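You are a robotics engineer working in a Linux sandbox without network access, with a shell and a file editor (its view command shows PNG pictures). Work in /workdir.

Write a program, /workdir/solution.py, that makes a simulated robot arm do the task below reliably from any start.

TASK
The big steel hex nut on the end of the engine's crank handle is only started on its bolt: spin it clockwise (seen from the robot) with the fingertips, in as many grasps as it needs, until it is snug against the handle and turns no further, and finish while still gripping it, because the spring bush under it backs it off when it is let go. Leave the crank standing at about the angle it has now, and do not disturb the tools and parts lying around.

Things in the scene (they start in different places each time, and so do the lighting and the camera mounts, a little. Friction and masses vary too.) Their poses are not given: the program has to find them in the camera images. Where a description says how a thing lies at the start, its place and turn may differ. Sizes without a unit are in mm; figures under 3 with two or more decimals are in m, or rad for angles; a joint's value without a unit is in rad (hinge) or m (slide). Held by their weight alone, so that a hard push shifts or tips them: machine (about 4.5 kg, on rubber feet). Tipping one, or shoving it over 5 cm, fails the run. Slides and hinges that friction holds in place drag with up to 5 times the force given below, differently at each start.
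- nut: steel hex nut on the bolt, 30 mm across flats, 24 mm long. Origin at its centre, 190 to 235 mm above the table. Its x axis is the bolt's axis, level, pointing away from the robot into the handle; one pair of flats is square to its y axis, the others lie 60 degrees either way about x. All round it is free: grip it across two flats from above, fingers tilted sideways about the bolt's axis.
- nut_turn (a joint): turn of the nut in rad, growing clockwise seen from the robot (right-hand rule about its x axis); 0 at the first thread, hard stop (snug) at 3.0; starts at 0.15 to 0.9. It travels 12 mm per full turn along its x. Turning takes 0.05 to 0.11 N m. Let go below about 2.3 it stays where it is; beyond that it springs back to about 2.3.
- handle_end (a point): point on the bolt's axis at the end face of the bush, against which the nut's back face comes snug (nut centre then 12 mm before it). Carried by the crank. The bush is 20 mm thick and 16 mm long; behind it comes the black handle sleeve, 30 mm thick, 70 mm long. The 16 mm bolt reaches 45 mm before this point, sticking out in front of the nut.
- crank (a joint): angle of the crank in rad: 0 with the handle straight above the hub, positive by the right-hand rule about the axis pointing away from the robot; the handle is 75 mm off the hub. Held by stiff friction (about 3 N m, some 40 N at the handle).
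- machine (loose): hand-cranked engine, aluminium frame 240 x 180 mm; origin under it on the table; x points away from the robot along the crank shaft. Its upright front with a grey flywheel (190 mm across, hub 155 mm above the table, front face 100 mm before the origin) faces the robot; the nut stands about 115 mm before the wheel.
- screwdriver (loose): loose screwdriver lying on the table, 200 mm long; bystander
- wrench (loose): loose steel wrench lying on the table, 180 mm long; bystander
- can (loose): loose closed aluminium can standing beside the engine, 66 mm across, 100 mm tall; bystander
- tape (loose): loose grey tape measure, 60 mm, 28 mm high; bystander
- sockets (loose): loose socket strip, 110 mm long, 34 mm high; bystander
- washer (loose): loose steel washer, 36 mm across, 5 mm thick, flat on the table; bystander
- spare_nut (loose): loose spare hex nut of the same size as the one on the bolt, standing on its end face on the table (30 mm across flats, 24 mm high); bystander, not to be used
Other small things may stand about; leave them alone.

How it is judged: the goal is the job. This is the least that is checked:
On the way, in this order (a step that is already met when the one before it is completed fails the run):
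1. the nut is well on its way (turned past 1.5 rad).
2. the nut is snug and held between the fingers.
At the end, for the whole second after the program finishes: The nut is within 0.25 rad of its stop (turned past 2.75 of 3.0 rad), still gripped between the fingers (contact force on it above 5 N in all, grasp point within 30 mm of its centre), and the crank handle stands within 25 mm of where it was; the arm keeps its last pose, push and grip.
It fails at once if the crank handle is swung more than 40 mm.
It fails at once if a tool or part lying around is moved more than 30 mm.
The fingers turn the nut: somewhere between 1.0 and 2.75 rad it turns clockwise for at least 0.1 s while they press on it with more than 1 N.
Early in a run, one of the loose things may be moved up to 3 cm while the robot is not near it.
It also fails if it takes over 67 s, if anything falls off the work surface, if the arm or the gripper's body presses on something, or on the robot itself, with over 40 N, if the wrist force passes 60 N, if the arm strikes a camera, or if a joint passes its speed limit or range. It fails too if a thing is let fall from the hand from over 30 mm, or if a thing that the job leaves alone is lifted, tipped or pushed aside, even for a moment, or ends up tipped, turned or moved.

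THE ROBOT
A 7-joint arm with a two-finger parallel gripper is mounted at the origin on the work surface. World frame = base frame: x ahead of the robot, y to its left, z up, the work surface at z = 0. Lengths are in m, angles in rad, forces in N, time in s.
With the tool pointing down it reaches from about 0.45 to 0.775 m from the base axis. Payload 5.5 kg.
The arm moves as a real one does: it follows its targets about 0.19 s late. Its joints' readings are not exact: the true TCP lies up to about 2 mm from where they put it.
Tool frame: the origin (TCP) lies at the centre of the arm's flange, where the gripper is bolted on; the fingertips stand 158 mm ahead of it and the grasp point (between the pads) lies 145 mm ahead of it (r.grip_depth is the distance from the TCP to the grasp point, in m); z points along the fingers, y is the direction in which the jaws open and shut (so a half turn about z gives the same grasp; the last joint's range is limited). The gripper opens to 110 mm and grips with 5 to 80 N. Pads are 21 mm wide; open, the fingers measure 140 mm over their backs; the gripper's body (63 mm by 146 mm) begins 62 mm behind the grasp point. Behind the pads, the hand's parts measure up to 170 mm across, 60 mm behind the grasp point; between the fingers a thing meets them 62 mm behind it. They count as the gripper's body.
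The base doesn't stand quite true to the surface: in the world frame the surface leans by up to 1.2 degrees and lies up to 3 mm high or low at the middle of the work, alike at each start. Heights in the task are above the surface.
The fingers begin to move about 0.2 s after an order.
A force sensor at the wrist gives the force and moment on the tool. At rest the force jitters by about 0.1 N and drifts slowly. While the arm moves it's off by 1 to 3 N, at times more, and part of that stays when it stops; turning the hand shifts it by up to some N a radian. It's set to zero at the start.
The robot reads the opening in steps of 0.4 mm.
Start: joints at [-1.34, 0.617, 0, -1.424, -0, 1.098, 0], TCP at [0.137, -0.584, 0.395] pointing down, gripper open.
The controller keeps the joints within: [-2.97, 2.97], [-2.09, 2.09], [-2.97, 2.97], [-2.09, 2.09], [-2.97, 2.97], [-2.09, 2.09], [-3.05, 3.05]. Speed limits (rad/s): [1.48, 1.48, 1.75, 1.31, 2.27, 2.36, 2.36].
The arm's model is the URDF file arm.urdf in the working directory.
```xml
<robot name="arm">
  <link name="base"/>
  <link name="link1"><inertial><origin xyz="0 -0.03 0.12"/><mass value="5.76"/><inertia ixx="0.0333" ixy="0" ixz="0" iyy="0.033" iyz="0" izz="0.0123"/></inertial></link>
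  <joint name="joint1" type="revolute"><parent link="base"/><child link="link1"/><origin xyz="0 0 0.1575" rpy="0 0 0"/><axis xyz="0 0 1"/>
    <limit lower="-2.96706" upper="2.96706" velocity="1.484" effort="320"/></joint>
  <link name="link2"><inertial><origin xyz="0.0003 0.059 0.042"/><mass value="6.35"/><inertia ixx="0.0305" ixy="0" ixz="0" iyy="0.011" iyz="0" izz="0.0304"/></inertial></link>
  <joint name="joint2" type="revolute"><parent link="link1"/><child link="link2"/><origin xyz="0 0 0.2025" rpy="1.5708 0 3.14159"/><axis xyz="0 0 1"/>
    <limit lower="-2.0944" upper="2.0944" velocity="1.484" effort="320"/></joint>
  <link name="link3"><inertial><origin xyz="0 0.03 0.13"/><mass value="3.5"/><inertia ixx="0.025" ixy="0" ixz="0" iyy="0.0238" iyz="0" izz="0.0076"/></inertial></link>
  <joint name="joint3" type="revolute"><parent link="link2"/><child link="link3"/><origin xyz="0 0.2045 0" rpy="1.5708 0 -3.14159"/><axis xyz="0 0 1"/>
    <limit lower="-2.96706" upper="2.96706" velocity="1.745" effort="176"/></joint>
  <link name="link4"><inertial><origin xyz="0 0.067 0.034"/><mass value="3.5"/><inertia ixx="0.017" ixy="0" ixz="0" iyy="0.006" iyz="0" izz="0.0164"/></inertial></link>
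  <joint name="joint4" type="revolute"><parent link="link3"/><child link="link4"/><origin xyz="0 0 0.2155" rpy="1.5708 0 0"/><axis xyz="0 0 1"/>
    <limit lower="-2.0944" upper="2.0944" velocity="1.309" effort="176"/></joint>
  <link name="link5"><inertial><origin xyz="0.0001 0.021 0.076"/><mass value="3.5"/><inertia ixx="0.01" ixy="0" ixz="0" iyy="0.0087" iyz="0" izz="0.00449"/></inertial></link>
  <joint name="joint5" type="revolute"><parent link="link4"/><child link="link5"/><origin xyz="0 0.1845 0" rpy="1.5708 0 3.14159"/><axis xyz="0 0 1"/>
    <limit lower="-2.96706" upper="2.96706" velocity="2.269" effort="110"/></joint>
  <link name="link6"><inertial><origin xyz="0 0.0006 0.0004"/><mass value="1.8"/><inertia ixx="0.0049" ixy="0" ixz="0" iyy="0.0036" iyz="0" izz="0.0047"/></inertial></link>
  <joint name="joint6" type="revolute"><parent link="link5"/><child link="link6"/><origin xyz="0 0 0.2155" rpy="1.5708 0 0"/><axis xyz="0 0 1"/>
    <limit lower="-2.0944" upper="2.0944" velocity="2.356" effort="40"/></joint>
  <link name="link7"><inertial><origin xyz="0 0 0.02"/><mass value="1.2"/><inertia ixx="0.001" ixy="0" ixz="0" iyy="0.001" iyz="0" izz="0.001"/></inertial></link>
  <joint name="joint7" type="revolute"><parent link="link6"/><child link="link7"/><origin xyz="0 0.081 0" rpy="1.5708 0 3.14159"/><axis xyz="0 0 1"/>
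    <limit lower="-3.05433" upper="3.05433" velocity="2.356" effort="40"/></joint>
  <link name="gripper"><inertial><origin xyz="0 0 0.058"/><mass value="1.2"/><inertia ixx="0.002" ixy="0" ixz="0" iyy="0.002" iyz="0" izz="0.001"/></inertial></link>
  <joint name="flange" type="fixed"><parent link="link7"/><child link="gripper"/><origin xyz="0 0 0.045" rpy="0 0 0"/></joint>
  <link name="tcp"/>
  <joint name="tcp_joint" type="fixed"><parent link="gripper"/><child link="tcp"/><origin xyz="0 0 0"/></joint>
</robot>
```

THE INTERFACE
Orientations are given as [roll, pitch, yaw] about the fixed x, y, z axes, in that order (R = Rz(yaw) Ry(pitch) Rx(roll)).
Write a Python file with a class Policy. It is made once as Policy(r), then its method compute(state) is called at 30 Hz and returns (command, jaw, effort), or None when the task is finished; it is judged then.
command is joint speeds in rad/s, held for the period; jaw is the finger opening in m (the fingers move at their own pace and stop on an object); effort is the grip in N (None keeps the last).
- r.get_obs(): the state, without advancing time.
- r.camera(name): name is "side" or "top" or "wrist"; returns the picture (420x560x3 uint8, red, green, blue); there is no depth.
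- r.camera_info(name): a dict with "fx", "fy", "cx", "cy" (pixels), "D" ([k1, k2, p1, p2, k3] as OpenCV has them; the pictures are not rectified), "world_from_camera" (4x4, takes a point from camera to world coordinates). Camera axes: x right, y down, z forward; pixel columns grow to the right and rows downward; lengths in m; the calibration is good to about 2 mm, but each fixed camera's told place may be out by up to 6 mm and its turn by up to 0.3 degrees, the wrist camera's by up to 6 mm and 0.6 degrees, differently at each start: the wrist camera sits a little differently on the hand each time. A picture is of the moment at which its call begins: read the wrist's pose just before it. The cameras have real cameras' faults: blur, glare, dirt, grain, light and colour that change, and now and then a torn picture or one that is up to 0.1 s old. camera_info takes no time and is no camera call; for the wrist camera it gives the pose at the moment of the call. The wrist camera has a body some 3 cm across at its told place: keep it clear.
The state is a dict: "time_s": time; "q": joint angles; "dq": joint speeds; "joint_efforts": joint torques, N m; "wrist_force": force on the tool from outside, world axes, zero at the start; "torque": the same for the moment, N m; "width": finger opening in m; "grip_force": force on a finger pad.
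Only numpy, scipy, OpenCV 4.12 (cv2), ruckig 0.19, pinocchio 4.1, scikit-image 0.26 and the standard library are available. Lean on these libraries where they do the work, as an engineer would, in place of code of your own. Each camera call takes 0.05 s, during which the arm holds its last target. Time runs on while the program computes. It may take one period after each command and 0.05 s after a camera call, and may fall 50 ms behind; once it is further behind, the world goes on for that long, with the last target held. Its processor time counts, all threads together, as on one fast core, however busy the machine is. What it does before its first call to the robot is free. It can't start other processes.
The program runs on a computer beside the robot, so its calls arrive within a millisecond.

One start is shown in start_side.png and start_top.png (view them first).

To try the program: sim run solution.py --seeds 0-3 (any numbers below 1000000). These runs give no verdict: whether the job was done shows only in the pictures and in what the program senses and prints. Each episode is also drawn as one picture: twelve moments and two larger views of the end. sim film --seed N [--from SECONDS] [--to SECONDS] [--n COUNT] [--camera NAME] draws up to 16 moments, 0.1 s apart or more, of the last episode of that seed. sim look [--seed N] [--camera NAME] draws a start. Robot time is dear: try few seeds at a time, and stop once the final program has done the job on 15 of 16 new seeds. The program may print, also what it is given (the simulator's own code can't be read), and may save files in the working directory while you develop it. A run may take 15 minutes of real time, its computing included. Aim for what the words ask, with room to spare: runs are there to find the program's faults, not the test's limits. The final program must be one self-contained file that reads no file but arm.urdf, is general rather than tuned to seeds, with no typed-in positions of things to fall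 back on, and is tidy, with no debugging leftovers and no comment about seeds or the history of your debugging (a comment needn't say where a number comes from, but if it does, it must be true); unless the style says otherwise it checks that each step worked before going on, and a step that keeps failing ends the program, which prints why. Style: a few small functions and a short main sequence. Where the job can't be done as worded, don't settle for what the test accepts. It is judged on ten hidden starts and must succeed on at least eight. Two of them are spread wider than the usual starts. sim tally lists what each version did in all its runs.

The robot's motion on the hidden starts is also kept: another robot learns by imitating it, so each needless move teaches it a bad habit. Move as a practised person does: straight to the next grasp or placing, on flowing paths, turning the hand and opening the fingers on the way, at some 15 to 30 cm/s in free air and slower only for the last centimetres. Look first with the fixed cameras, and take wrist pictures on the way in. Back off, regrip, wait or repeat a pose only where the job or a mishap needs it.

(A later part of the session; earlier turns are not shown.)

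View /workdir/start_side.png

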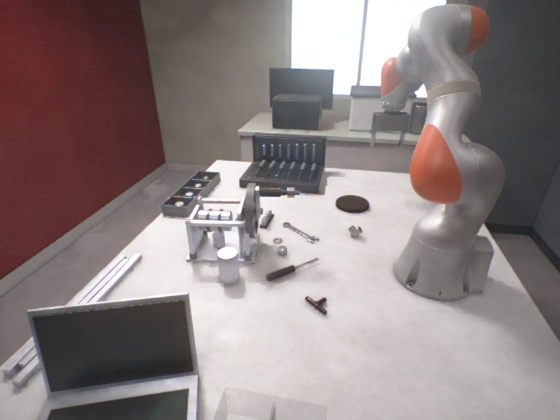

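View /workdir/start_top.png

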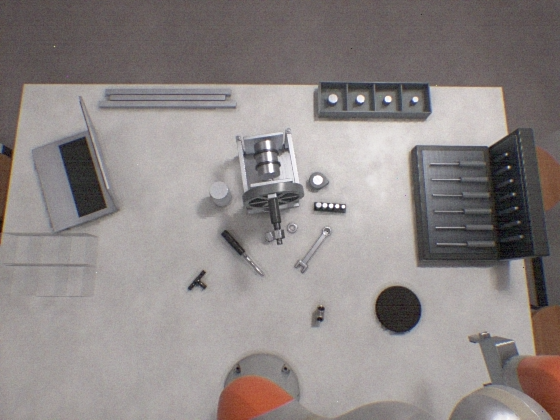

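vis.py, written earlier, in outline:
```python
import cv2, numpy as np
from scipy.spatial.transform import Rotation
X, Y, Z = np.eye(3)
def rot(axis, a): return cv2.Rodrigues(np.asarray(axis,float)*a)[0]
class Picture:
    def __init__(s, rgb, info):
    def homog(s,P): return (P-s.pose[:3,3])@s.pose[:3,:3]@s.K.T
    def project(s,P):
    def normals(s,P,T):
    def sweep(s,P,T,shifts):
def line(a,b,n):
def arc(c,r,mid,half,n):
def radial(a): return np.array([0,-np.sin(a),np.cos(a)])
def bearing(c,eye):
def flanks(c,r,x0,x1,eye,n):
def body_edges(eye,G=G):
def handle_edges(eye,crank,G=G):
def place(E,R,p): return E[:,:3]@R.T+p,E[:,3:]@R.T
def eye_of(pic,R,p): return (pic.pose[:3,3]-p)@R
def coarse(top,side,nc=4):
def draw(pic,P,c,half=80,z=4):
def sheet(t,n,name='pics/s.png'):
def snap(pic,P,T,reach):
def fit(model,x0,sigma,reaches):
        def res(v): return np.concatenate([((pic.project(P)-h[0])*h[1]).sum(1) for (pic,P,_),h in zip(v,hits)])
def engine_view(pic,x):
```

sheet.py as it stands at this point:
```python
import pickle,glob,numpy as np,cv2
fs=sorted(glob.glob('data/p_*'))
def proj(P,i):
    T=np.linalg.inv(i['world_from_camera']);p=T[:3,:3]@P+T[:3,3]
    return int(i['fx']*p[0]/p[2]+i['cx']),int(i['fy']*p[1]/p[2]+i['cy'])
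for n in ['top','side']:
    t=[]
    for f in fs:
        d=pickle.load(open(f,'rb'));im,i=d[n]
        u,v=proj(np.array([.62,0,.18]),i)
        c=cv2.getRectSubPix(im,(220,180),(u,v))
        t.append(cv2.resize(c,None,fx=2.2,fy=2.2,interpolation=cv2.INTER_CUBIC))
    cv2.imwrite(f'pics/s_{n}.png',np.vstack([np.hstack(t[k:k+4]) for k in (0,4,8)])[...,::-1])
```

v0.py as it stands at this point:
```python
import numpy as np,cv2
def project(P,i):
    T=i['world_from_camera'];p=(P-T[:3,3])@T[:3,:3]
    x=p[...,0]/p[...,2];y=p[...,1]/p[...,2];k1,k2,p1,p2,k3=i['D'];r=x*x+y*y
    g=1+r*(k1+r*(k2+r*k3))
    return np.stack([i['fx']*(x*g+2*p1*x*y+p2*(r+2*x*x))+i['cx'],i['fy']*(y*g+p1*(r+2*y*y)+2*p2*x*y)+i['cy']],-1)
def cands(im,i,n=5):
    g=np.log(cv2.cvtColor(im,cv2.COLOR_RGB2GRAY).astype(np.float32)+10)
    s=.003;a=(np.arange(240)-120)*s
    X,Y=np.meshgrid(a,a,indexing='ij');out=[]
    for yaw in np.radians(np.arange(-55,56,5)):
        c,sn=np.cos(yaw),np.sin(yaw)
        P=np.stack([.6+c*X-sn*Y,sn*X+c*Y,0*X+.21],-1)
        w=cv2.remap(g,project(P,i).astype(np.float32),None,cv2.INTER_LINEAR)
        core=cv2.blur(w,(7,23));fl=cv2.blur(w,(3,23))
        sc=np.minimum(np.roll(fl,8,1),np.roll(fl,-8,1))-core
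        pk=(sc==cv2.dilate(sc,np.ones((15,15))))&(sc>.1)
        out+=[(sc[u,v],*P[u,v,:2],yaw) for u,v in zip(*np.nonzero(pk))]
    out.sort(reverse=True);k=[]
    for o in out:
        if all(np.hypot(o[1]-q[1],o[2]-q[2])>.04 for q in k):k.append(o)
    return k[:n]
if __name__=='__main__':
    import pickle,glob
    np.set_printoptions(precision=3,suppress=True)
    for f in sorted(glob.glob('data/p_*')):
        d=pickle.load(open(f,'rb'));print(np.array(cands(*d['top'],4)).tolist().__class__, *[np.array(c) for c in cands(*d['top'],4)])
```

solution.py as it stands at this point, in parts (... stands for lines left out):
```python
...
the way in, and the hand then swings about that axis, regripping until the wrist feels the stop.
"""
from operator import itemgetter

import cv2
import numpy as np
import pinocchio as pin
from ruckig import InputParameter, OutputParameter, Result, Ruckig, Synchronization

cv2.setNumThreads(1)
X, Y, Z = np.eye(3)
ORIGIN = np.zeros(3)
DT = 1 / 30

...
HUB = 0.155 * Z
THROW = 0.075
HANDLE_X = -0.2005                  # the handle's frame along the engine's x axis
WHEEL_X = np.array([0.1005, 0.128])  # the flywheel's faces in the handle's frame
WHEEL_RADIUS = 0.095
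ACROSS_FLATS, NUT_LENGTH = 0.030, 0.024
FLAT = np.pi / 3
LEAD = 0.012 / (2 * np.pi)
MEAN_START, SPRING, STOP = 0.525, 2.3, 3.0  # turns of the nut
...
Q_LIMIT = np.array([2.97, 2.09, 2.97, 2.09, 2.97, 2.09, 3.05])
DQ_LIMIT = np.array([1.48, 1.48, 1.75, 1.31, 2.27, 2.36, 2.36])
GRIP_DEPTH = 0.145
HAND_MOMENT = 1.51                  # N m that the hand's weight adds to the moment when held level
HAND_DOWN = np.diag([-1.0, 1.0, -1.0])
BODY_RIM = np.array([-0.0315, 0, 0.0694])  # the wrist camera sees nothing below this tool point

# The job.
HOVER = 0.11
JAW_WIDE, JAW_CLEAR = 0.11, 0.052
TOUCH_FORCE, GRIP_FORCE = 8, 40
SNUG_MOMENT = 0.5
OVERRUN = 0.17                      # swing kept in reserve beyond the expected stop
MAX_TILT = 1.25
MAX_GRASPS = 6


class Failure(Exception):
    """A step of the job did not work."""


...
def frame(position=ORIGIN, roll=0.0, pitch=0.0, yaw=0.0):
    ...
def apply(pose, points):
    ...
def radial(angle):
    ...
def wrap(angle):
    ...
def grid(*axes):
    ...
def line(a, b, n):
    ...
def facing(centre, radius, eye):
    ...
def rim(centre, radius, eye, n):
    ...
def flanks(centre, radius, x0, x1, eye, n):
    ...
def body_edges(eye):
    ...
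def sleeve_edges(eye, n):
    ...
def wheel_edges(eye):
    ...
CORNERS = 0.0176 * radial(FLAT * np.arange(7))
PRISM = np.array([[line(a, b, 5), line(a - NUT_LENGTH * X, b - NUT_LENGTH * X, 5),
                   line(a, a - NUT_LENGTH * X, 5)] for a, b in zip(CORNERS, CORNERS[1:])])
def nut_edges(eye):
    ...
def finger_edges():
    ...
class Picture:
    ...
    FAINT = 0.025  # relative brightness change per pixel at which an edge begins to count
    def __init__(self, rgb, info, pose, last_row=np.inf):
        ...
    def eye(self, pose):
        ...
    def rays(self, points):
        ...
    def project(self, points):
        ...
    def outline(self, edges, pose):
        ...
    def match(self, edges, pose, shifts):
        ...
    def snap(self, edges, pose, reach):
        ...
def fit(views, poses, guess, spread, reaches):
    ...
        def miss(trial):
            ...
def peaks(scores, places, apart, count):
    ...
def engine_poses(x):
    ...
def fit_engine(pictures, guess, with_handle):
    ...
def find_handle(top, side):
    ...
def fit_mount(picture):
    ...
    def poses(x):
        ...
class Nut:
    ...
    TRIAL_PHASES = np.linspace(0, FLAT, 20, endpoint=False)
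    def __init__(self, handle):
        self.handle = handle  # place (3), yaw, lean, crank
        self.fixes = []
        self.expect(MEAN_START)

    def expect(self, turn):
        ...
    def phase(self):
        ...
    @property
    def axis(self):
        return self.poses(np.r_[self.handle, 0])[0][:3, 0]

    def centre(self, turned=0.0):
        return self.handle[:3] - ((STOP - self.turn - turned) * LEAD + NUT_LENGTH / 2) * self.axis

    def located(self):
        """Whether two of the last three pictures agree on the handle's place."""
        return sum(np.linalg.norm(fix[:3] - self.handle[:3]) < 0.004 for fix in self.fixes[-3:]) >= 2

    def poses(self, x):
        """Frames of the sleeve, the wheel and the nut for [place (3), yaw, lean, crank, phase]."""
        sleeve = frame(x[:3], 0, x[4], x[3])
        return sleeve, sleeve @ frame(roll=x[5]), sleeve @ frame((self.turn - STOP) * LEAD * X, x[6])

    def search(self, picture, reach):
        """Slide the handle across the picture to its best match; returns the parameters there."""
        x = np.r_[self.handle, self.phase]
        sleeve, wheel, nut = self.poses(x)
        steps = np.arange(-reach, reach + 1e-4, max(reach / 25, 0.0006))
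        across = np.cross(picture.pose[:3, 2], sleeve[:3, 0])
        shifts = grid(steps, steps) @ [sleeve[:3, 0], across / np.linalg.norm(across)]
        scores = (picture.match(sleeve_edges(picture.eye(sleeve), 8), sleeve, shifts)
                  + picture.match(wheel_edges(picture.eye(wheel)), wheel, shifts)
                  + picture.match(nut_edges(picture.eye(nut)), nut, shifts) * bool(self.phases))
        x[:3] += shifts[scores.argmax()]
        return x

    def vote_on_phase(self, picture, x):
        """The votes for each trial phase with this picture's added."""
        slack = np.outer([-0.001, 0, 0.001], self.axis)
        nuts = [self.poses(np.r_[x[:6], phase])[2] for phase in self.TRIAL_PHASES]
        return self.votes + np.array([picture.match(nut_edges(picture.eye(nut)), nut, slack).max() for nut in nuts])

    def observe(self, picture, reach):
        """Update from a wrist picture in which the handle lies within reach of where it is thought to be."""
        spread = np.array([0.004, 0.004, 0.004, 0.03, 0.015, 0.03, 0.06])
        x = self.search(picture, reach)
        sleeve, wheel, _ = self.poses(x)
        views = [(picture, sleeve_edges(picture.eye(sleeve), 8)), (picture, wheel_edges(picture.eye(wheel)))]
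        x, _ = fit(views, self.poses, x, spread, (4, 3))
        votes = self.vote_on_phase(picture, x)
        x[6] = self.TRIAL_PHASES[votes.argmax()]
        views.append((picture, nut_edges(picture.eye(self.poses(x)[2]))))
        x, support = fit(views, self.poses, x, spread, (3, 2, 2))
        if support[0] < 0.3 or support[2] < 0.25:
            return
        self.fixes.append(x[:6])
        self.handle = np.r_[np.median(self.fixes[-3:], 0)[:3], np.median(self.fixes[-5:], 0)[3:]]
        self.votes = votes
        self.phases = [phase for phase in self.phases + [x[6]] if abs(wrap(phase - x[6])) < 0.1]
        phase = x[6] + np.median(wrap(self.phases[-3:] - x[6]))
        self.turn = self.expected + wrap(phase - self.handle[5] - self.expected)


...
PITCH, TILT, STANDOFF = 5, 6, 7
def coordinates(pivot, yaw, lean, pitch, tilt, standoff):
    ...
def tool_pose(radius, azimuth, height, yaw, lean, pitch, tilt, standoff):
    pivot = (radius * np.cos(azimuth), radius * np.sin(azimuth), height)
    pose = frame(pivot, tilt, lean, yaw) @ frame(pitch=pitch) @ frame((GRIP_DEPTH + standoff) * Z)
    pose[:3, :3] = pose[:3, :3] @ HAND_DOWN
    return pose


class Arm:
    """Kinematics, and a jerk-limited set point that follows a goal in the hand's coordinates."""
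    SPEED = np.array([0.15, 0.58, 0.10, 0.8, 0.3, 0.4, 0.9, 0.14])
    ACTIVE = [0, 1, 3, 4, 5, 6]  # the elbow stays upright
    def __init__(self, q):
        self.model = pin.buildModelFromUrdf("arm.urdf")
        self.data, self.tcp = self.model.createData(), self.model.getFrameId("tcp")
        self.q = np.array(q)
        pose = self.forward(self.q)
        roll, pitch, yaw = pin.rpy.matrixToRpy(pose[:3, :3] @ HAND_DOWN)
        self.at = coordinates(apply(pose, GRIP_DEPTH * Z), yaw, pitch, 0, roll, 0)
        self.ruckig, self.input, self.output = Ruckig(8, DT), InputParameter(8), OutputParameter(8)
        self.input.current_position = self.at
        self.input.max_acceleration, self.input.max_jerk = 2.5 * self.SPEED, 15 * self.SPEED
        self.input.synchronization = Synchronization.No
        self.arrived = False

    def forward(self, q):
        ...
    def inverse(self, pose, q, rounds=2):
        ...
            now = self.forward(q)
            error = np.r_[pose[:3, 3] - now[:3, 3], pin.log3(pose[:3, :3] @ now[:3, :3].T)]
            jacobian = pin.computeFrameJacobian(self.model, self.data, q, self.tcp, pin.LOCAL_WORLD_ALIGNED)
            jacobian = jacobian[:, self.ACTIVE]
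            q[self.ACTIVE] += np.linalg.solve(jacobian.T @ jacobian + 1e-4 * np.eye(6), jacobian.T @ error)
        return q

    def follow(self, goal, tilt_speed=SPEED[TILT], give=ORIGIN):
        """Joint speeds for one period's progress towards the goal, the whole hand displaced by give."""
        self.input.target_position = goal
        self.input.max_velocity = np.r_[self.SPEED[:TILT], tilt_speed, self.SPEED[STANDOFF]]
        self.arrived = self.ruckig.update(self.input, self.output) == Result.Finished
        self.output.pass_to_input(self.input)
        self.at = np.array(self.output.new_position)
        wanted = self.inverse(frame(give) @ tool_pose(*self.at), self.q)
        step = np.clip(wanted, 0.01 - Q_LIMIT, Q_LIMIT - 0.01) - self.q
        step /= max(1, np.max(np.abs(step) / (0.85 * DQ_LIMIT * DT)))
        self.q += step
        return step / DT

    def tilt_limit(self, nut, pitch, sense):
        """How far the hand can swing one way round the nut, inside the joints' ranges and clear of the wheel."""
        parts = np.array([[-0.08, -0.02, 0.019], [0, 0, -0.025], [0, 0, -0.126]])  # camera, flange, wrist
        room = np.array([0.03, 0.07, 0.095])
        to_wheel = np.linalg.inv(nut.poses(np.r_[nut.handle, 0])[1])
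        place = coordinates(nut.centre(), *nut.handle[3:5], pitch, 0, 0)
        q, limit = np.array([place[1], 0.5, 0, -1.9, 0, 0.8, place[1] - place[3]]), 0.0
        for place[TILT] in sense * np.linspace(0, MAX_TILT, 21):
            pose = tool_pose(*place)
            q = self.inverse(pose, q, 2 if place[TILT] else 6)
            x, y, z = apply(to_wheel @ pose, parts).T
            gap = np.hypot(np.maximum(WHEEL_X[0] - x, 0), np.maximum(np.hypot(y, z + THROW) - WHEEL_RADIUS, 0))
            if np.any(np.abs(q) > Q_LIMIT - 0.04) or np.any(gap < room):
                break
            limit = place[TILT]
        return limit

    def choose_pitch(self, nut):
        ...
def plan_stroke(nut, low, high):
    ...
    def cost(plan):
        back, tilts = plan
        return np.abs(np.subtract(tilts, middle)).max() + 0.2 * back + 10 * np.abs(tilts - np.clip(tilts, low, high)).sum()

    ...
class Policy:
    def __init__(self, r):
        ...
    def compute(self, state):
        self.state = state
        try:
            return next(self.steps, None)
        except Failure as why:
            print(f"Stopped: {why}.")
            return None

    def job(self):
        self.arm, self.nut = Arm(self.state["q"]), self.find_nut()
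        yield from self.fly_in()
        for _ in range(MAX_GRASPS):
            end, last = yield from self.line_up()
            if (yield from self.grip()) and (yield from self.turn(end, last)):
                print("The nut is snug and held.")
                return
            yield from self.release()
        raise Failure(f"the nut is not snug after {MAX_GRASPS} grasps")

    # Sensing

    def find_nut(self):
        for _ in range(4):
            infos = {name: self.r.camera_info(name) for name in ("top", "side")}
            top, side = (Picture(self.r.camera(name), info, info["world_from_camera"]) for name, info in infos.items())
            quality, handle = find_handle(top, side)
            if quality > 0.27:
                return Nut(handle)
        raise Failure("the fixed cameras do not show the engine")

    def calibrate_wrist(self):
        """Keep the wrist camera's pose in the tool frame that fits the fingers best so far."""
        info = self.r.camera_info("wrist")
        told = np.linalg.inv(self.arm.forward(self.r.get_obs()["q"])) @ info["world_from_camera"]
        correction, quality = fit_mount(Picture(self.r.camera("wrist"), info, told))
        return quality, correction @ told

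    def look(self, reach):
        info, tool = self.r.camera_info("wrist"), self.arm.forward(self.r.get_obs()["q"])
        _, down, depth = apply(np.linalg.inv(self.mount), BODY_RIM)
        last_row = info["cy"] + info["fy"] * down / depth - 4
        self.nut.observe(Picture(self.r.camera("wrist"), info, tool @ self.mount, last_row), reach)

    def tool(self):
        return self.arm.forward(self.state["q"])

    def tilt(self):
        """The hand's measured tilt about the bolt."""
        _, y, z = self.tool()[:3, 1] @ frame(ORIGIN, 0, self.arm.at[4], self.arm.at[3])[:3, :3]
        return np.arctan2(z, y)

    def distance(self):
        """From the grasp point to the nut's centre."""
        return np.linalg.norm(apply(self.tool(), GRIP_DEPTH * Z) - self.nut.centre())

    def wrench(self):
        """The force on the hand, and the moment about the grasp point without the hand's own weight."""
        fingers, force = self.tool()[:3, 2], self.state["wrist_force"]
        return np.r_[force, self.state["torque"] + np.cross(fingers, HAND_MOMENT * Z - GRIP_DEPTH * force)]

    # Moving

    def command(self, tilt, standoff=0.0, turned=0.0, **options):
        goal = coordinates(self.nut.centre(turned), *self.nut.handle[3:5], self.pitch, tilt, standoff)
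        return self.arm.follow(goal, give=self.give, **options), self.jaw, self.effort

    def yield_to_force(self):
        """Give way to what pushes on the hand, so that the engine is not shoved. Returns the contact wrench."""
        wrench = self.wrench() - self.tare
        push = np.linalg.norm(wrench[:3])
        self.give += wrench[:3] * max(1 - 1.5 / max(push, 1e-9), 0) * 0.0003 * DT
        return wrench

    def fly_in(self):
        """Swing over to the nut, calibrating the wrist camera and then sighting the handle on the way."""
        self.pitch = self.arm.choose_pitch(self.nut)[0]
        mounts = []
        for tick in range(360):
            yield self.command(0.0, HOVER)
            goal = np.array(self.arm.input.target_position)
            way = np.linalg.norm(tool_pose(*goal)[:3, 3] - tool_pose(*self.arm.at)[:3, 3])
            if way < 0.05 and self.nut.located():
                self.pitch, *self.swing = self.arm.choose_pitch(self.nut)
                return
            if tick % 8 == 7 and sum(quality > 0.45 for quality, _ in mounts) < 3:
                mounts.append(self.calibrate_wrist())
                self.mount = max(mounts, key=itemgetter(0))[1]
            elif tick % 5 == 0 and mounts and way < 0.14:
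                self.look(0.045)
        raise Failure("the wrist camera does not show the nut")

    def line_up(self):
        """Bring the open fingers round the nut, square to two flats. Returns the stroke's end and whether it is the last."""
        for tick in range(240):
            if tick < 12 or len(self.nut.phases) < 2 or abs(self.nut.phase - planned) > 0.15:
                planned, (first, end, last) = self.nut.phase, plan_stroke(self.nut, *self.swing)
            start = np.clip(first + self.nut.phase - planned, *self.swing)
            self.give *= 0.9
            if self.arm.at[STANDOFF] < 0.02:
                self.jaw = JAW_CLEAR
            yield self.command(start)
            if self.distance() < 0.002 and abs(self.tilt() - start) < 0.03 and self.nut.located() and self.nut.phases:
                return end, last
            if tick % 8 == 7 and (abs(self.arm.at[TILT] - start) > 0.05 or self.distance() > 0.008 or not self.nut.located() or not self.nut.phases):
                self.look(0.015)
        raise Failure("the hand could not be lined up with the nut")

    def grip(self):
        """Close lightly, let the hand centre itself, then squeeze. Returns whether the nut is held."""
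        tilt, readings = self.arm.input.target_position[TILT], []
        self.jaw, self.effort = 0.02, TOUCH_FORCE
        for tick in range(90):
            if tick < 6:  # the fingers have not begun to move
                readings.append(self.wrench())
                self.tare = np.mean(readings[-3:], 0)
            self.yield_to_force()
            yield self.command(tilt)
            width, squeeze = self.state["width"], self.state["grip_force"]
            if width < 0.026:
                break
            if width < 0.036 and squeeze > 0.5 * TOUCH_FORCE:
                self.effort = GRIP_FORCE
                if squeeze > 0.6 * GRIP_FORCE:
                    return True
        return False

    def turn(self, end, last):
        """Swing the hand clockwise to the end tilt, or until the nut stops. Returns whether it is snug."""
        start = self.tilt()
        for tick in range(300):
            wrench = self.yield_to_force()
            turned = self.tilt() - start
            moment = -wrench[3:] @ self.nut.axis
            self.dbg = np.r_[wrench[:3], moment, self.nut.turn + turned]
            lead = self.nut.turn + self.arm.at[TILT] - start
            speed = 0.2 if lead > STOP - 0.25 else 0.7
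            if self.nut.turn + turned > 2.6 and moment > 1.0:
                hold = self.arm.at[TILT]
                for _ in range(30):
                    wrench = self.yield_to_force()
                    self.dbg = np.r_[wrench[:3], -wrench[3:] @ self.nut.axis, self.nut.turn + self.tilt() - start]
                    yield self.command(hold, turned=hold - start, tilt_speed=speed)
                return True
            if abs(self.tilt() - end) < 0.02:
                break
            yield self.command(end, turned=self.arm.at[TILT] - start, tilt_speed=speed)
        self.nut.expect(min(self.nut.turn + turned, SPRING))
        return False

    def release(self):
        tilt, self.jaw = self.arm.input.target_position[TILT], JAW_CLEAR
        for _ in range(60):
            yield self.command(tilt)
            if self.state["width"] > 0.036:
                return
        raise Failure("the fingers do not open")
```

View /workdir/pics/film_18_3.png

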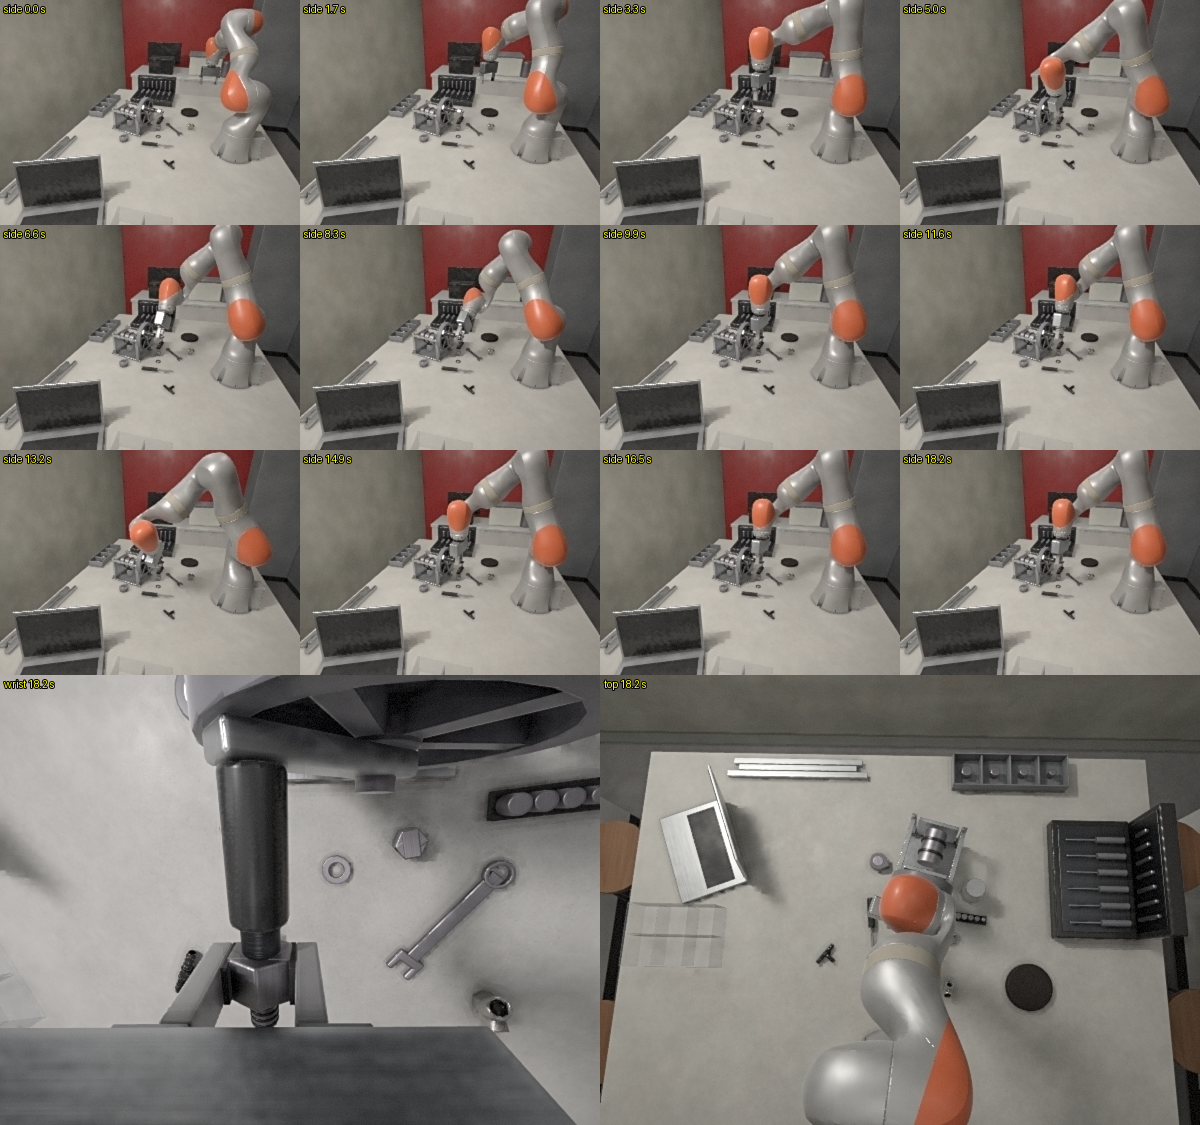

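```bash
cd /workdir; python - <<'E'
import pickle,glob,numpy as np,cv2
from vis import sheet
fs=sorted(glob.glob('data/p_*'));t=[]
for k in(1,7,9):
    d=pickle.load(open(fs[k],'rb'));t+=[cv2.resize(d[n][0][...,::-1],None,fx=1.5,fy=1.5) for n in('top','side')]
sheet(t,2)
E
```

View /workdir/pics/s.png

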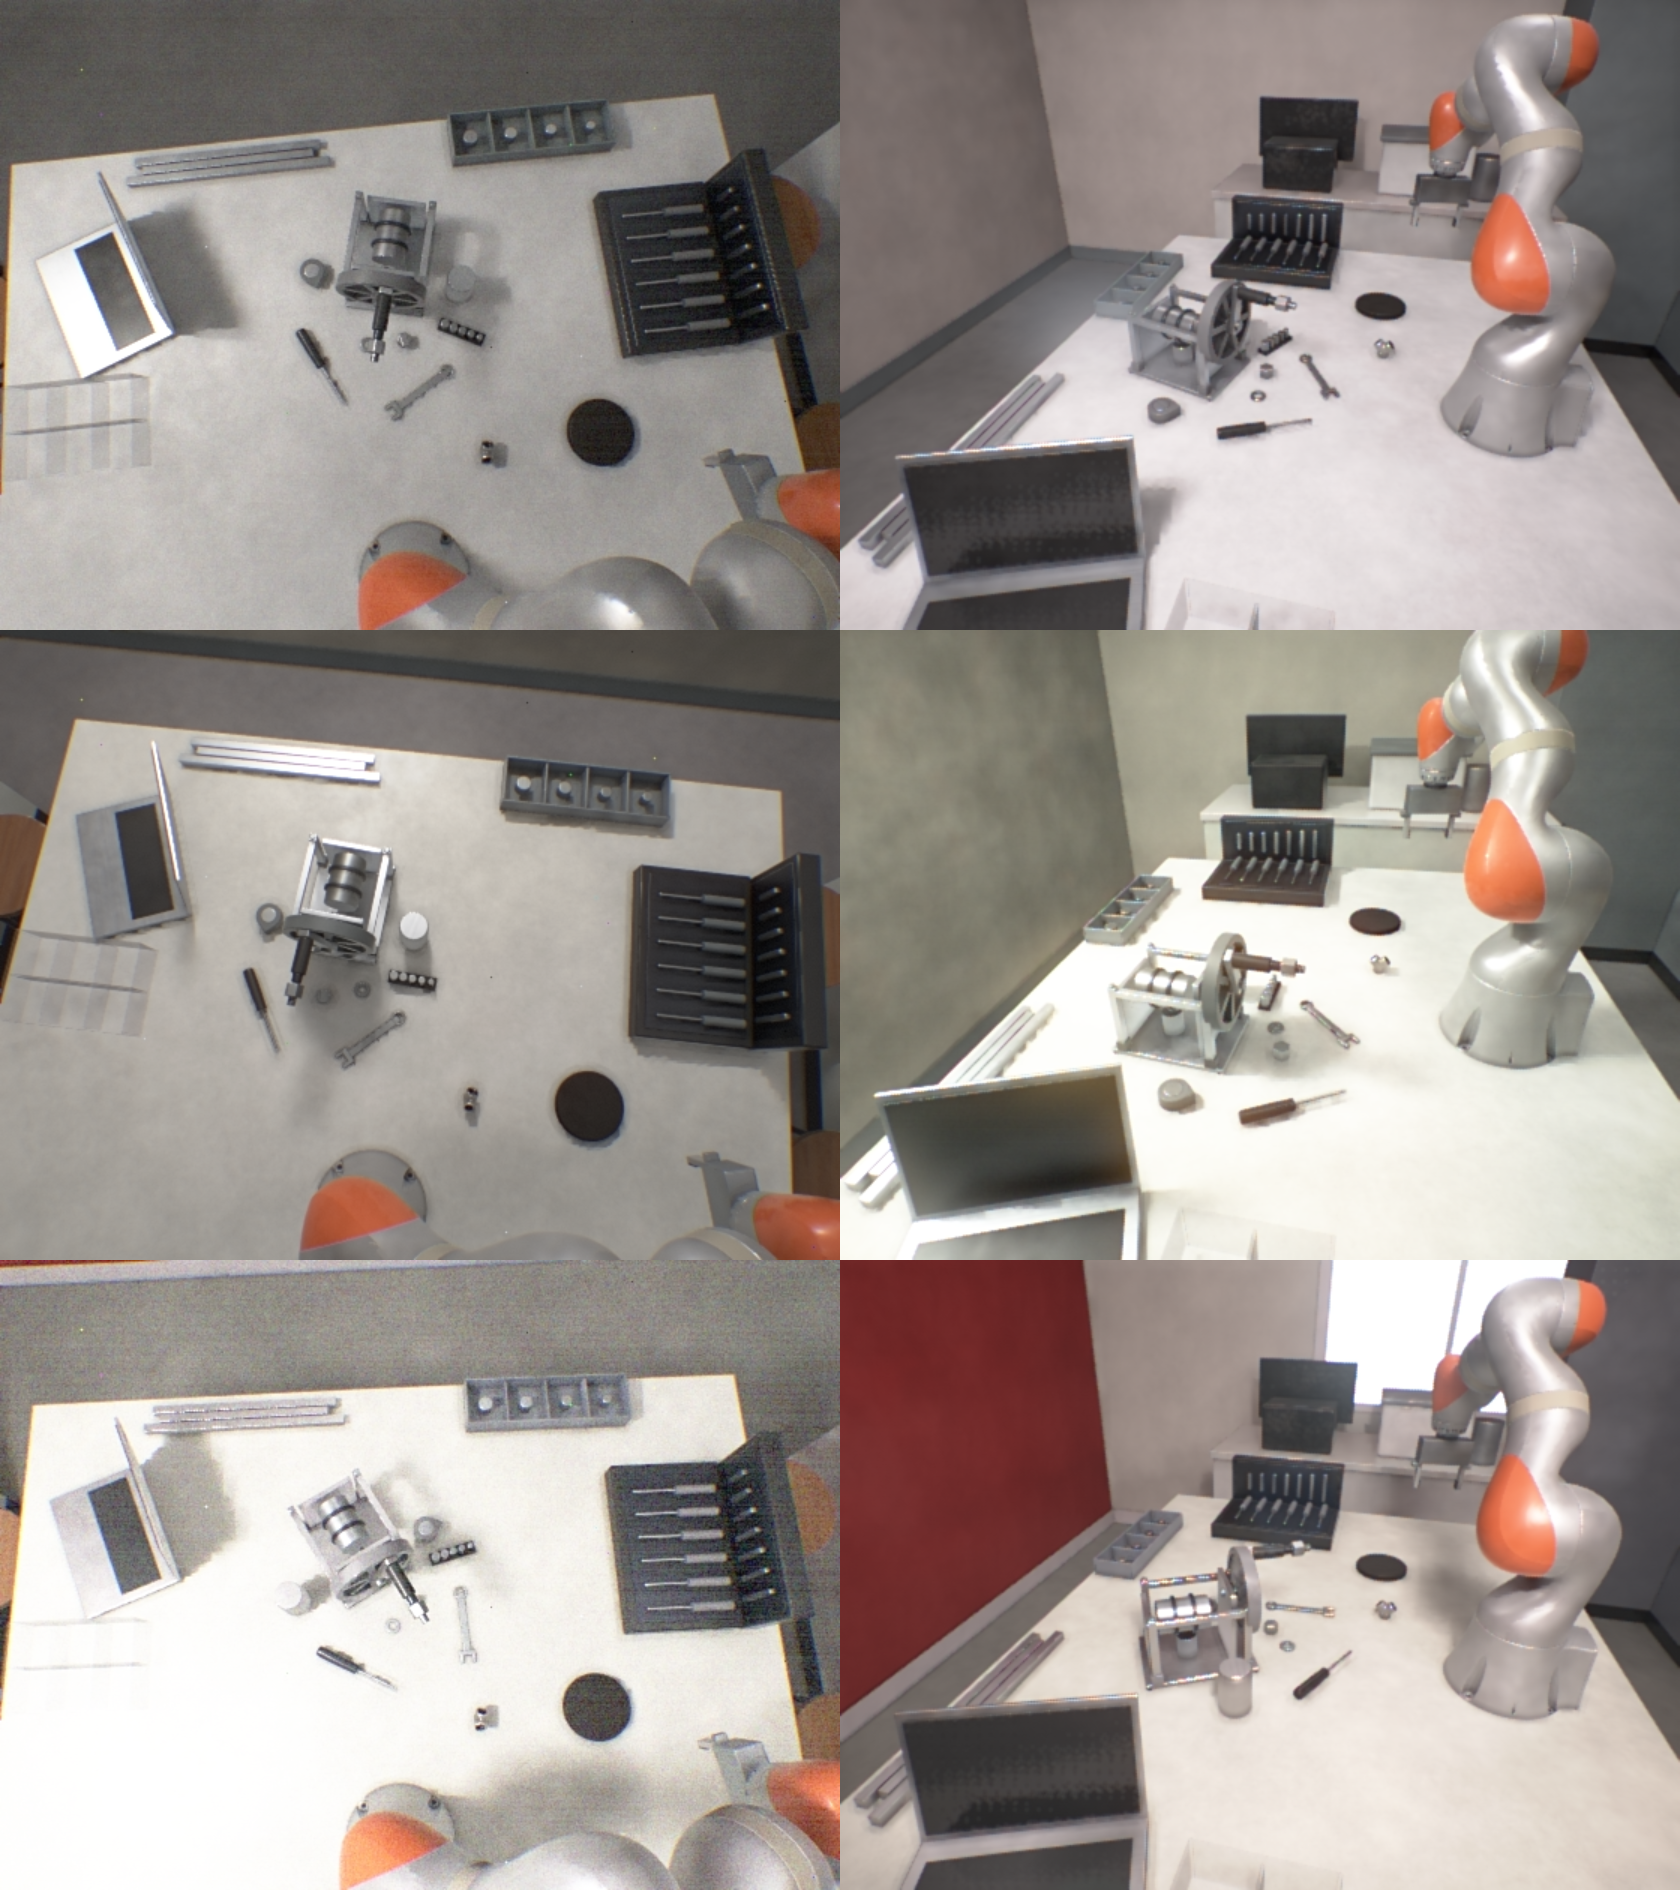

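```bash
cd /workdir; python - <<'E'
import pickle,glob,numpy as np
from v0 import project
from scipy.optimize import least_squares
d=pickle.load(open(sorted(glob.glob('data/p_*'))[1],'rb'))
for a,b in(((160,308),(292,437)),((99,172),(57,457)),((805,328),(500,203))):
    s=least_squares(lambda P:np.r_[project(P,d['top'][1])-np.array(a)/1.5,project(P,d['side'][1])-np.array(b)/1.5],[.6,0,.2]);print(s.x,s.fun)
E
```

```text
[0.62143796 0.44992906 0.19837804] [-0.71132556 -2.2343998   1.6128127   0.5381426 ]
[0.92063418 0.56865356 0.19755092] [ 0.2641378   0.48750033 -0.31516148 -0.1778202 ]
[ 0.43585394 -0.84376646  0.19731187] [-0.16339182 -1.05662904  1.83434657  0.31308473]
```

```bash
cd /workdir; python - <<'E'
s=open('solution.py').read()
def rep(a,b):
    global s
    assert s.count(a)==1,a
    s=s.replace(a,b)
rep('''SNUG_MOMENT = 0.5
OVERRUN = 0.17                      # swing kept in reserve beyond the expected stop
MAX_TILT = 1.25
''','''SNUG_MOMENT = 0.55                  # rise over the running moment that marks the stop
MAX_PUSH = 18                       # a stroke is broken off before the hand could tip the engine
TURN_SPEED, SNUG_SPEED = 0.7, 0.17
OVERRUN = 0.17                      # the stop is felt for this far either side of where it is expected
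MAX_TILT = 1.25
WRIST_FLOOR = 0.30                  # the wrist's centre stays this high, above the clutter on the bench
''')
rep('''        self.fixes = []
''','''        self.fixes, self.cranks, self.misses = [], [handle[5]], 0
''')
a=s.index('    def located(self)');b=s.index('    def poses(self, x)')
s=s[:a]+'''    @property
    def located(self):
        """Whether recent pictures agree on the handle's place and on the flats."""
        agreeing = sum(np.linalg.norm(fix[:3] - self.handle[:3]) < 0.004 for fix in self.fixes[-3:])
        return agreeing >= 2 and len(self.phases) >= 2 and self.misses < 2

'''+s[b:]
rep('''    def search(self, picture, reach):
        """Slide the handle across the picture to its best match; returns the parameters there."""
''','''    def search(self, picture):
        """Slide the handle across the picture to its best match; returns the parameters there."""
        reach = 0.045 if len(self.fixes) < 3 or self.misses else 0.015
''')
rep('np.arange(-reach, reach + 1e-4, max(reach / 25, 0.0006))','np.linspace(-reach, reach, 51)')
rep('''    def observe(self, picture, reach):
        """Update from a wrist picture in which the handle lies within reach of where it is thought to be."""''','''    def observe(self, picture):
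        """Update from a wrist picture. Medians over several keep a torn or late one from counting."""''')
rep('self.search(picture, reach)','self.search(picture)')
rep('''        if support[0] < 0.3 or support[2] < 0.25:
            return
        self.fixes.append(x[:6])
        self.handle = np.r_[np.median(self.fixes[-3:], 0)[:3], np.median(self.fixes[-5:], 0)[3:]]
        self.votes = votes
''','''        if support[0] + support[2] < 0.72:
            self.misses += 1
            return
        self.votes, self.misses = votes, 0
        self.fixes.append(x[:5])
        if support[1] > 0.35:
            self.cranks.append(x[5])
        self.handle = np.r_[np.median(self.fixes[-3:], 0)[:3], np.median(self.fixes[-7:], 0)[3:], np.median(self.cranks)]
''')
rep('''        self.phases = [phase for phase in self.phases + [x[6]] if abs(wrap(phase - x[6])) < 0.1]
        phase = x[6] + np.median(wrap(self.phases[-3:] - x[6]))
''','''        self.phases.append(x[6])
        phase = x[6] + np.median(wrap(self.phases[-3:] - x[6]))
''')
rep('[0.15, 0.58, 0.10, 0.8, 0.3, 0.4, 0.9, 0.14]','[0.12, 0.54, 0.10, 0.8, 0.3, 0.4, 1.05, 0.14]')
rep('''        self.arrived = False
''','')
rep('''    def follow(self, goal, tilt_speed=SPEED[TILT], give=ORIGIN):''','''    def follow(self, goal, give, tilt_speed=SPEED[TILT], arrival_speed=0.0):''')
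rep('''        self.input.target_position = goal
''','''        self.goal = self.input.target_position = goal
        self.input.target_velocity = arrival_speed * np.eye(8)[TILT]
''')
rep('self.arrived = self.ruckig.update(self.input, self.output) == Result.Finished','self.ruckig.update(self.input, self.output)')
rep('OutputParameter, Result, Ruckig','OutputParameter, Ruckig')
rep('self.at = coordinates(apply','self.at = self.goal = coordinates(apply')
rep('''inside the joints' ranges and clear of the wheel."""''','''within the joints' ranges, clear of wheel and bench."""''')
rep('np.any(gap < room):','np.any(gap < room) or apply(pose, parts[2])[2] < WRIST_FLOOR:')
rep('np.linspace(0, MAX_TILT, 21)','np.linspace(0, MAX_TILT, 26)')
rep('''        return np.abs(np.subtract(tilts, middle)).max() + 0.2 * back + 10 * np.abs(tilts - np.clip(tilts, low, high)).sum()
''','''        beyond = np.abs(tilts - np.clip(tilts, low, high)).sum()
        return np.abs(np.subtract(tilts, middle)).max() + 0.6 * (back > 0) + 0.2 * back + 10 * beyond
''')
a=s.index('    def job(self)')
s=s[:a]+'''    def job(self):
        self.arm, self.nut = Arm(self.state["q"]), self.find_nut()
        yield from self.fly_in()
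        for _ in range(MAX_GRASPS):
            end, last = yield from self.line_up()
            if (yield from self.grip()) and (yield from self.turn(end, last)):
                print("The nut is snug and held.")
                return
            yield from self.release()
        raise Failure(f"the nut is not snug after {MAX_GRASPS} grasps")

    # Sensing

    def find_nut(self):
        for _ in range(4):
            infos = {name: self.r.camera_info(name) for name in ("top", "side")}
            top, side = (Picture(self.r.camera(name), info, info["world_from_camera"]) for name, info in infos.items())
            quality, handle = find_handle(top, side)
            if quality > 0.3:
                return Nut(handle)
        raise Failure("the fixed cameras do not show the engine")

    def calibrate_wrist(self):
        """The quality of one sighting of the fingers, and the wrist camera's pose in the tool frame from it."""
        info = self.r.camera_info("wrist")
        told = np.linalg.inv(self.arm.forward(self.r.get_obs()["q"])) @ info["world_from_camera"]
        correction, quality = fit_mount(Picture(self.r.camera("wrist"), info, told))
        return quality, correction @ told

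    def look(self):
        info, tool = self.r.camera_info("wrist"), self.arm.forward(self.r.get_obs()["q"])
        _, down, depth = apply(np.linalg.inv(self.mount), BODY_RIM)
        last_row = info["cy"] + info["fy"] * down / depth - 4
        self.nut.observe(Picture(self.r.camera("wrist"), info, tool @ self.mount, last_row))

    def tool(self):
        return self.arm.forward(self.state["q"])

    def tilt(self):
        """The hand's measured tilt about the bolt."""
        _, y, z = self.tool()[:3, 1] @ frame(ORIGIN, 0, self.nut.handle[4], self.nut.handle[3])[:3, :3]
        return np.arctan2(z, y)

    def distance(self):
        """From the grasp point to the nut's centre."""
        return np.linalg.norm(apply(self.tool(), GRIP_DEPTH * Z) - self.nut.centre())

    def wrench(self):
        """The force on the hand, and the moment about the grasp point without the hand's own weight."""
        fingers, force = self.tool()[:3, 2], self.state["wrist_force"]
        return np.r_[force, self.state["torque"] + np.cross(fingers, HAND_MOMENT * Z - GRIP_DEPTH * force)]

    def load(self):
        """The push between hand and nut, and the moment with which the nut resists turning."""
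        contact = self.wrench() - self.tare
        return contact[:3], -contact[3:] @ self.nut.axis

    def holding(self):
        return 0.026 < self.state["width"] < 0.036 and self.state["grip_force"] > 0.5 * self.effort

    # Moving

    def move(self, tilt, standoff=0.0, turned=0.0, **speeds):
        """One period's command towards a tilt about the nut, when that is turned on by so much."""
        goal = coordinates(self.nut.centre(turned), *self.nut.handle[3:5], self.pitch, tilt, standoff)
        return self.arm.follow(goal, self.give, **speeds), self.jaw, self.effort

    def move_gripping(self, tilt, **speeds):
        """The same with the nut in hand: advance with the thread, and give way to any push."""
        push, _ = self.load()
        self.give += COMPLIANCE * DT * push * max(0, 1 - FORCE_NOISE / max(np.linalg.norm(push), 1e-9))
        return self.move(tilt, turned=self.arm.at[TILT] - self.start, **speeds)

    def fly_in(self):
        """Swing over to the nut, calibrating the wrist camera and then sighting the handle on the way."""
        self.pitch, sightings = self.arm.choose_pitch(self.nut)[0], []
        for tick in range(300):
            yield self.move(0.0, HOVER)
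            way = np.linalg.norm((tool_pose(*self.arm.goal) - tool_pose(*self.arm.at))[:3, 3])
            if way < 0.05 and self.nut.located:
                self.pitch, *self.swing = self.arm.choose_pitch(self.nut)
                return
            if tick % 8 == 7 and sum(quality > 0.55 for quality, _ in sightings) < 3:
                sightings.append(self.calibrate_wrist())
                self.mount = max(sightings, key=itemgetter(0))[1]
            elif tick % 5 == 0 and sightings and way < 0.14:
                self.look()
        raise Failure("the wrist camera does not show the nut")

    def line_up(self):
        """Bring the open fingers round the nut, square to two flats. Returns the plan for the stroke."""
        planned = np.inf
        for tick in range(210):
            if abs(self.nut.phase - planned) > 0.15:
                planned, (first, end, last) = self.nut.phase, plan_stroke(self.nut, *self.swing)
            self.start = np.clip(first + self.nut.phase - planned, *self.swing)
            self.give *= 0.9
            if self.arm.at[STANDOFF] < 0.02 and self.nut.located:
                self.jaw = JAW_CLEAR
            yield self.move(self.start)
            distance, askew = self.distance(), abs(self.tilt() - self.start)
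            if distance < 0.002 and askew < 0.04 and self.nut.located:
                return end, last
            if tick % 6 == 5 and askew < 0.9 and (askew > 0.12 or distance > 0.008 or not self.nut.located):
                self.look()
        raise Failure("the hand could not be lined up with the nut")

    def grip(self):
        """Close lightly, let the hand centre itself, then squeeze. Returns whether the nut is held."""
        self.jaw, self.effort, readings = 0.02, TOUCH_FORCE, []
        for tick in range(75):
            if tick < 7:  # the fingers are not on the nut yet
                readings.append(self.wrench())
                self.tare = np.mean(readings[-4:], 0)
            yield self.move_gripping(self.start)
            if self.holding() and self.effort == GRIP_FORCE:
                return True
            if self.holding() and np.linalg.norm(self.load()[0]) < TOUCH_FORCE:
                self.effort = GRIP_FORCE
        self.nut.expect(self.nut.turn)
        return False

    def turn(self, end, last):
        """Swing the hand clockwise to the end tilt or until the nut stops. Returns whether it is snug."""
        creep = self.start + STOP - OVERRUN - self.nut.turn
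        moments = []
        for _ in range(240):
            push, moment = self.load()
            moments.append(moment)
            if not self.holding() or np.linalg.norm(push) > MAX_PUSH or self.tilt() > end - 0.03:
                break
            near = self.tilt() > creep - 0.15
            snug = np.median(moments) + SNUG_MOMENT * (1 if near else 2)
            if min(moments[-2:]) > snug and (yield from self.hold(snug)):
                return True
            if self.arm.at[TILT] > creep - 0.01:
                yield self.move_gripping(end, tilt_speed=SNUG_SPEED)
            elif last:
                yield self.move_gripping(creep, tilt_speed=TURN_SPEED, arrival_speed=SNUG_SPEED)
            else:
                yield self.move_gripping(end, tilt_speed=TURN_SPEED)
        self.nut.expect(min(self.nut.turn + self.tilt() - self.start, SPRING))
        return False

    def hold(self, snug):
        """Come to rest leaning on the stop. Returns whether the nut still resists."""
        tilt, moments = min(self.arm.at[TILT] + 0.005, self.tilt() + 0.05), []
        for _ in range(18):
            yield self.move_gripping(tilt, tilt_speed=TURN_SPEED)
            moments.append(self.load()[1])
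        return self.holding() and np.mean(moments[-5:]) > snug

    def release(self):
        tilt, self.jaw = min(self.arm.goal[TILT], self.arm.at[TILT] + 0.02), JAW_CLEAR
        for _ in range(60):
            yield self.move(tilt)
            if self.state["width"] > 0.036:
                return
        raise Failure("the fingers do not open")
'''
rep('''MAX_GRASPS = 6''','''COMPLIANCE = 0.0004                 # m/s per N with which the gripping hand gives way
FORCE_NOISE = 1.5
MAX_GRASPS = 6''')
open('solution.py','w').write(s)
E
cat > summ.py <<'E'
import pickle,sys,glob,os,numpy as np,itertools
np.set_printoptions(precision=2,suppress=True,linewidth=200)
for f in sorted(glob.glob('data/r_*'),key=os.path.getmtime)[-int(sys.argv[1]):]:
    d=pickle.load(open(f,'rb'));L=d['log'];h=L[-1]['h']
    eng=max(np.mean(o[1]) for n,m,o in d['fits'] if n==4);mq=[o[1][0] for n,m,o in d['fits'] if n==1];sup=np.array([o[1][0]+o[1][2] for n,m,o in d['fits'] if n==3])
    gp=np.array([l['gp'] for l in L]);t=np.array([l['st']['time_s'] for l in L]);v=np.linalg.norm(gp[4:]-gp[:-4],axis=1)/(t[4:]-t[:-4])
    print(f[-10:-4],'h',h,'dh',(h-L[0]['h'])*[1e3,1e3,1e3,57,57,57],f'eng {eng:.2f} mount',np.array(mq),f'vmax {v.max():.2f} cpu {max(l["cpu"] for l in L[1:]):.3f}\n   sup',sup)
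    o=[]
    for w,g in itertools.groupby(L,key=lambda l:l['w']):
        g=list(g);e=g[-1]
        if w=='turn':
            M=np.array([-l['wr'][3:]@l['axis'] for l in g]);s0=g[0]
            o.append(f"turn[{s0['tilt']:.2f}>{e['tilt']:.2f} nut {s0['turn']:.2f}>{s0['turn']+e['tilt']-s0['tilt']:.2f} w{s0['st']['width']*1e3:.1f} F{max(np.linalg.norm(l['wr'][:3]) for l in g):.0f} M{np.median(M):.2f}/{M[:-6].max():.2f} give{np.linalg.norm(e['give'])*1e3:.1f}]")
        elif w=='grip':o.append(f"grip[{len(g)} F{max(np.linalg.norm(l['wr'][:3]) for l in g):.0f}]")
        elif w=='hold':o.append(f"hold[M{max(-l['wr'][3:]@l['axis'] for l in g):.2f}>{-e['wr'][3:]@e['axis']:.2f} F{max(np.linalg.norm(l['wr'][:3]) for l in g):.0f}]")
        else:o.append(f"{w}@{e['st']['time_s']:.1f}")
    print('   ',*o)
E
cat solution.py dev_tail.py > dev.py; sim run dev.py --seeds 4-9 | grep -v drawn; python summ.py 6
```

```text
seed 4: ran (17.03 s, 0.2 s of it while the program computed)
  peaks (forces smoothed over 0.04 s; joint_speed as a share of its limit): {'wrist_N': 11.96, 'joint_speed': 0.73}
  printed:
    The nut is snug and held.
    log 8192821653068 pitch 0.0 swing [-1.2   1.25] pics 18
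seed 5: ran (17.11 s, 0.17 s of it while the program computed)
  peaks (forces smoothed over 0.04 s; joint_speed as a share of its limit): {'wrist_N': 11.81, 'joint_speed': 0.64}
  printed:
    The nut is snug and held.
    log 8192738656853 pitch 0.0 swing [-1.15  1.15] pics 16
seed 6: ran (14.52 s, 0.22 s of it while the program computed)
  peaks (forces smoothed over 0.04 s; joint_speed as a share of its limit): {'wrist_N': 12.22, 'joint_speed': 0.55}
  printed:
    The nut is snug and held.
    log 8191299525173 pitch 0.12 swing [-1.    1.15] pics 18
seed 7: ran (15.62 s, 0.19 s of it while the program computed)
  peaks (forces smoothed over 0.04 s; joint_speed as a share of its limit): {'wrist_N': 9.98, 'joint_speed': 0.56}
  printed:
    The nut is snug and held.
    log 8190627994910 pitch 0.12 swing [-1.25  1.25] pics 16
seed 8: ran (15.65 s, 0.42 s of it while the program computed)
  peaks (forces smoothed over 0.04 s; joint_speed as a share of its limit): {'wrist_N': 11.45, 'joint_speed': 0.6}
  printed:
    The nut is snug and held.
    log 8220982718621 pitch 0.0 swing [-1.2  1.2] pics 14
seed 9: ran (14.62 s, 0.15 s of it while the program computed)
  peaks (forces smoothed over 0.04 s; joint_speed as a share of its limit): {'wrist_N': 8.1, 'joint_speed': 0.55}
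  printed:
    The nut is snug and held.
    log 8221931294478 pitch 0.24 swing [-1.25  1.15] pics 16
6 run
994910 h [ 0.44  0.18  0.23 -0.08  0.02 -0.41] dh [ 3.77  1.62  0.57  0.2   1.2  -1.78] eng 0.42 mount [0.82 0.82 0.83] vmax 0.31 cpu 0.058
   sup [0.86 1.11 1.12 1.22 1.1  0.95 1.04 0.97 1.04 1.17 0.97]
    fly_in@3.8 line_up@5.6 grip[11 F9] turn[-0.65>0.49 nut 0.81>1.95 w30.0 F8 M0.15/0.25 give0.6] release@8.3 line_up@10.0 grip[11 F10] turn[-0.55>0.52 nut 1.96>3.02 w30.0 F7 M0.01/0.19 give1.3] hold[M1.39>1.30 F4] job@14.3
525173 h [ 0.42 -0.17  0.2   0.02 -0.02  1.07] dh [ 1.47  1.18  5.74  0.55 -1.17  0.  ] eng 0.44 mount [0.83 0.76 0.81] vmax 0.31 cpu 0.053
   sup [0.75 0.99 0.89 0.99 1.16 1.23 1.25 1.16 1.04 0.83 0.88 1.06 0.8 ]
    fly_in@2.6 line_up@4.4 grip[17 F19] turn[-0.56>0.56 nut 0.46>1.59 w30.0 F9 M-0.03/0.24 give1.6] release@7.3 line_up@9.0 grip[11 F9] turn[-0.40>0.87 nut 1.67>2.94 w30.0 F8 M0.04/0.23 give2.5] hold[M1.43>1.39 F5] job@13.2
656853 h [ 0.51  0.23  0.2   0.02  0.02 -0.91] dh [ 1.99  1.64 -0.8  -0.04  1.07 -1.23] eng 0.46 mount [0.84 0.87 0.84] vmax 0.30 cpu 0.051
   sup [0.77 0.92 1.1  1.24 1.17 1.23 1.21 1.15 1.12 1.1  1.04]
    fly_in@3.9 line_up@5.6 grip[10 F1] turn[-0.50>1.02 nut 0.41>1.92 w30.0 F12 M0.04/0.25 give1.5] release@8.9 line_up@11.5 grip[10 F3] turn[-1.03>0.03 nut 1.97>3.03 w30.0 F6 M-0.04/0.19 give0.9] hold[M1.28>1.08 F2] job@15.8
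653068 h [ 0.57  0.03  0.23 -0.52  0.    0.2 ] dh [ 5.14 -1.29  2.66  1.33  0.15 -1.73] eng 0.43 mount [0.84 0.87 0.89] vmax 0.30 cpu 0.050
   sup [0.67 0.5  1.01 1.32 1.29 1.21 1.16 1.26 1.27 1.12 1.1  1.1  1.08]
    fly_in@3.6 line_up@5.3 grip[10 F4] turn[-0.39>1.04 nut 0.46>1.89 w30.0 F12 M-0.05/0.17 give0.9] release@8.5 line_up@11.1 grip[11 F16] turn[-1.03>0.10 nut 1.92>3.05 w30.0 F7 M0.03/0.21 give0.7] hold[M1.45>1.39 F2] job@15.7
718621 h [0.46 0.06 0.21 0.15 0.02 0.72] dh [-0.23  2.46 -4.35  0.06  0.9   0.96] eng 0.45 mount [0.82 0.77 0.83] vmax 0.31 cpu 0.054
   sup [0.96 1.1  1.31 1.16 1.21 1.04 1.1  1.17 1.18]
    fly_in@3.5 line_up@5.1 grip[10 F2] turn[-0.96>0.49 nut 0.41>1.87 w30.0 F11 M-0.02/0.12 give1.3] release@8.3 line_up@10.0 grip[10 F5] turn[-0.52>0.60 nut 1.90>3.02 w30.0 F12 M-0.06/0.24 give1.8] hold[M1.18>1.11 F5] job@14.3
294478 h [ 0.49 -0.05  0.23  0.51  0.01  0.43] dh [-6.82 -2.75  4.6  -0.2   0.47  0.92] eng 0.53 mount [0.78 0.81 0.83] vmax 0.32 cpu 0.050
   sup [0.91 1.02 1.17 1.28 1.29 1.25 1.08 1.08 1.25 1.06 1.  ]
    fly_in@2.8 line_up@4.5 grip[10 F1] turn[-0.84>0.44 nut 0.82>2.10 w30.0 F7 M0.04/0.29 give1.5] release@7.5 line_up@9.2 grip[11 F13] turn[-0.60>0.30 nut 2.11>3.02 w30.0 F8 M-0.02/0.19 give1.6] hold[M1.19>1.12 F3] job@13.3
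```

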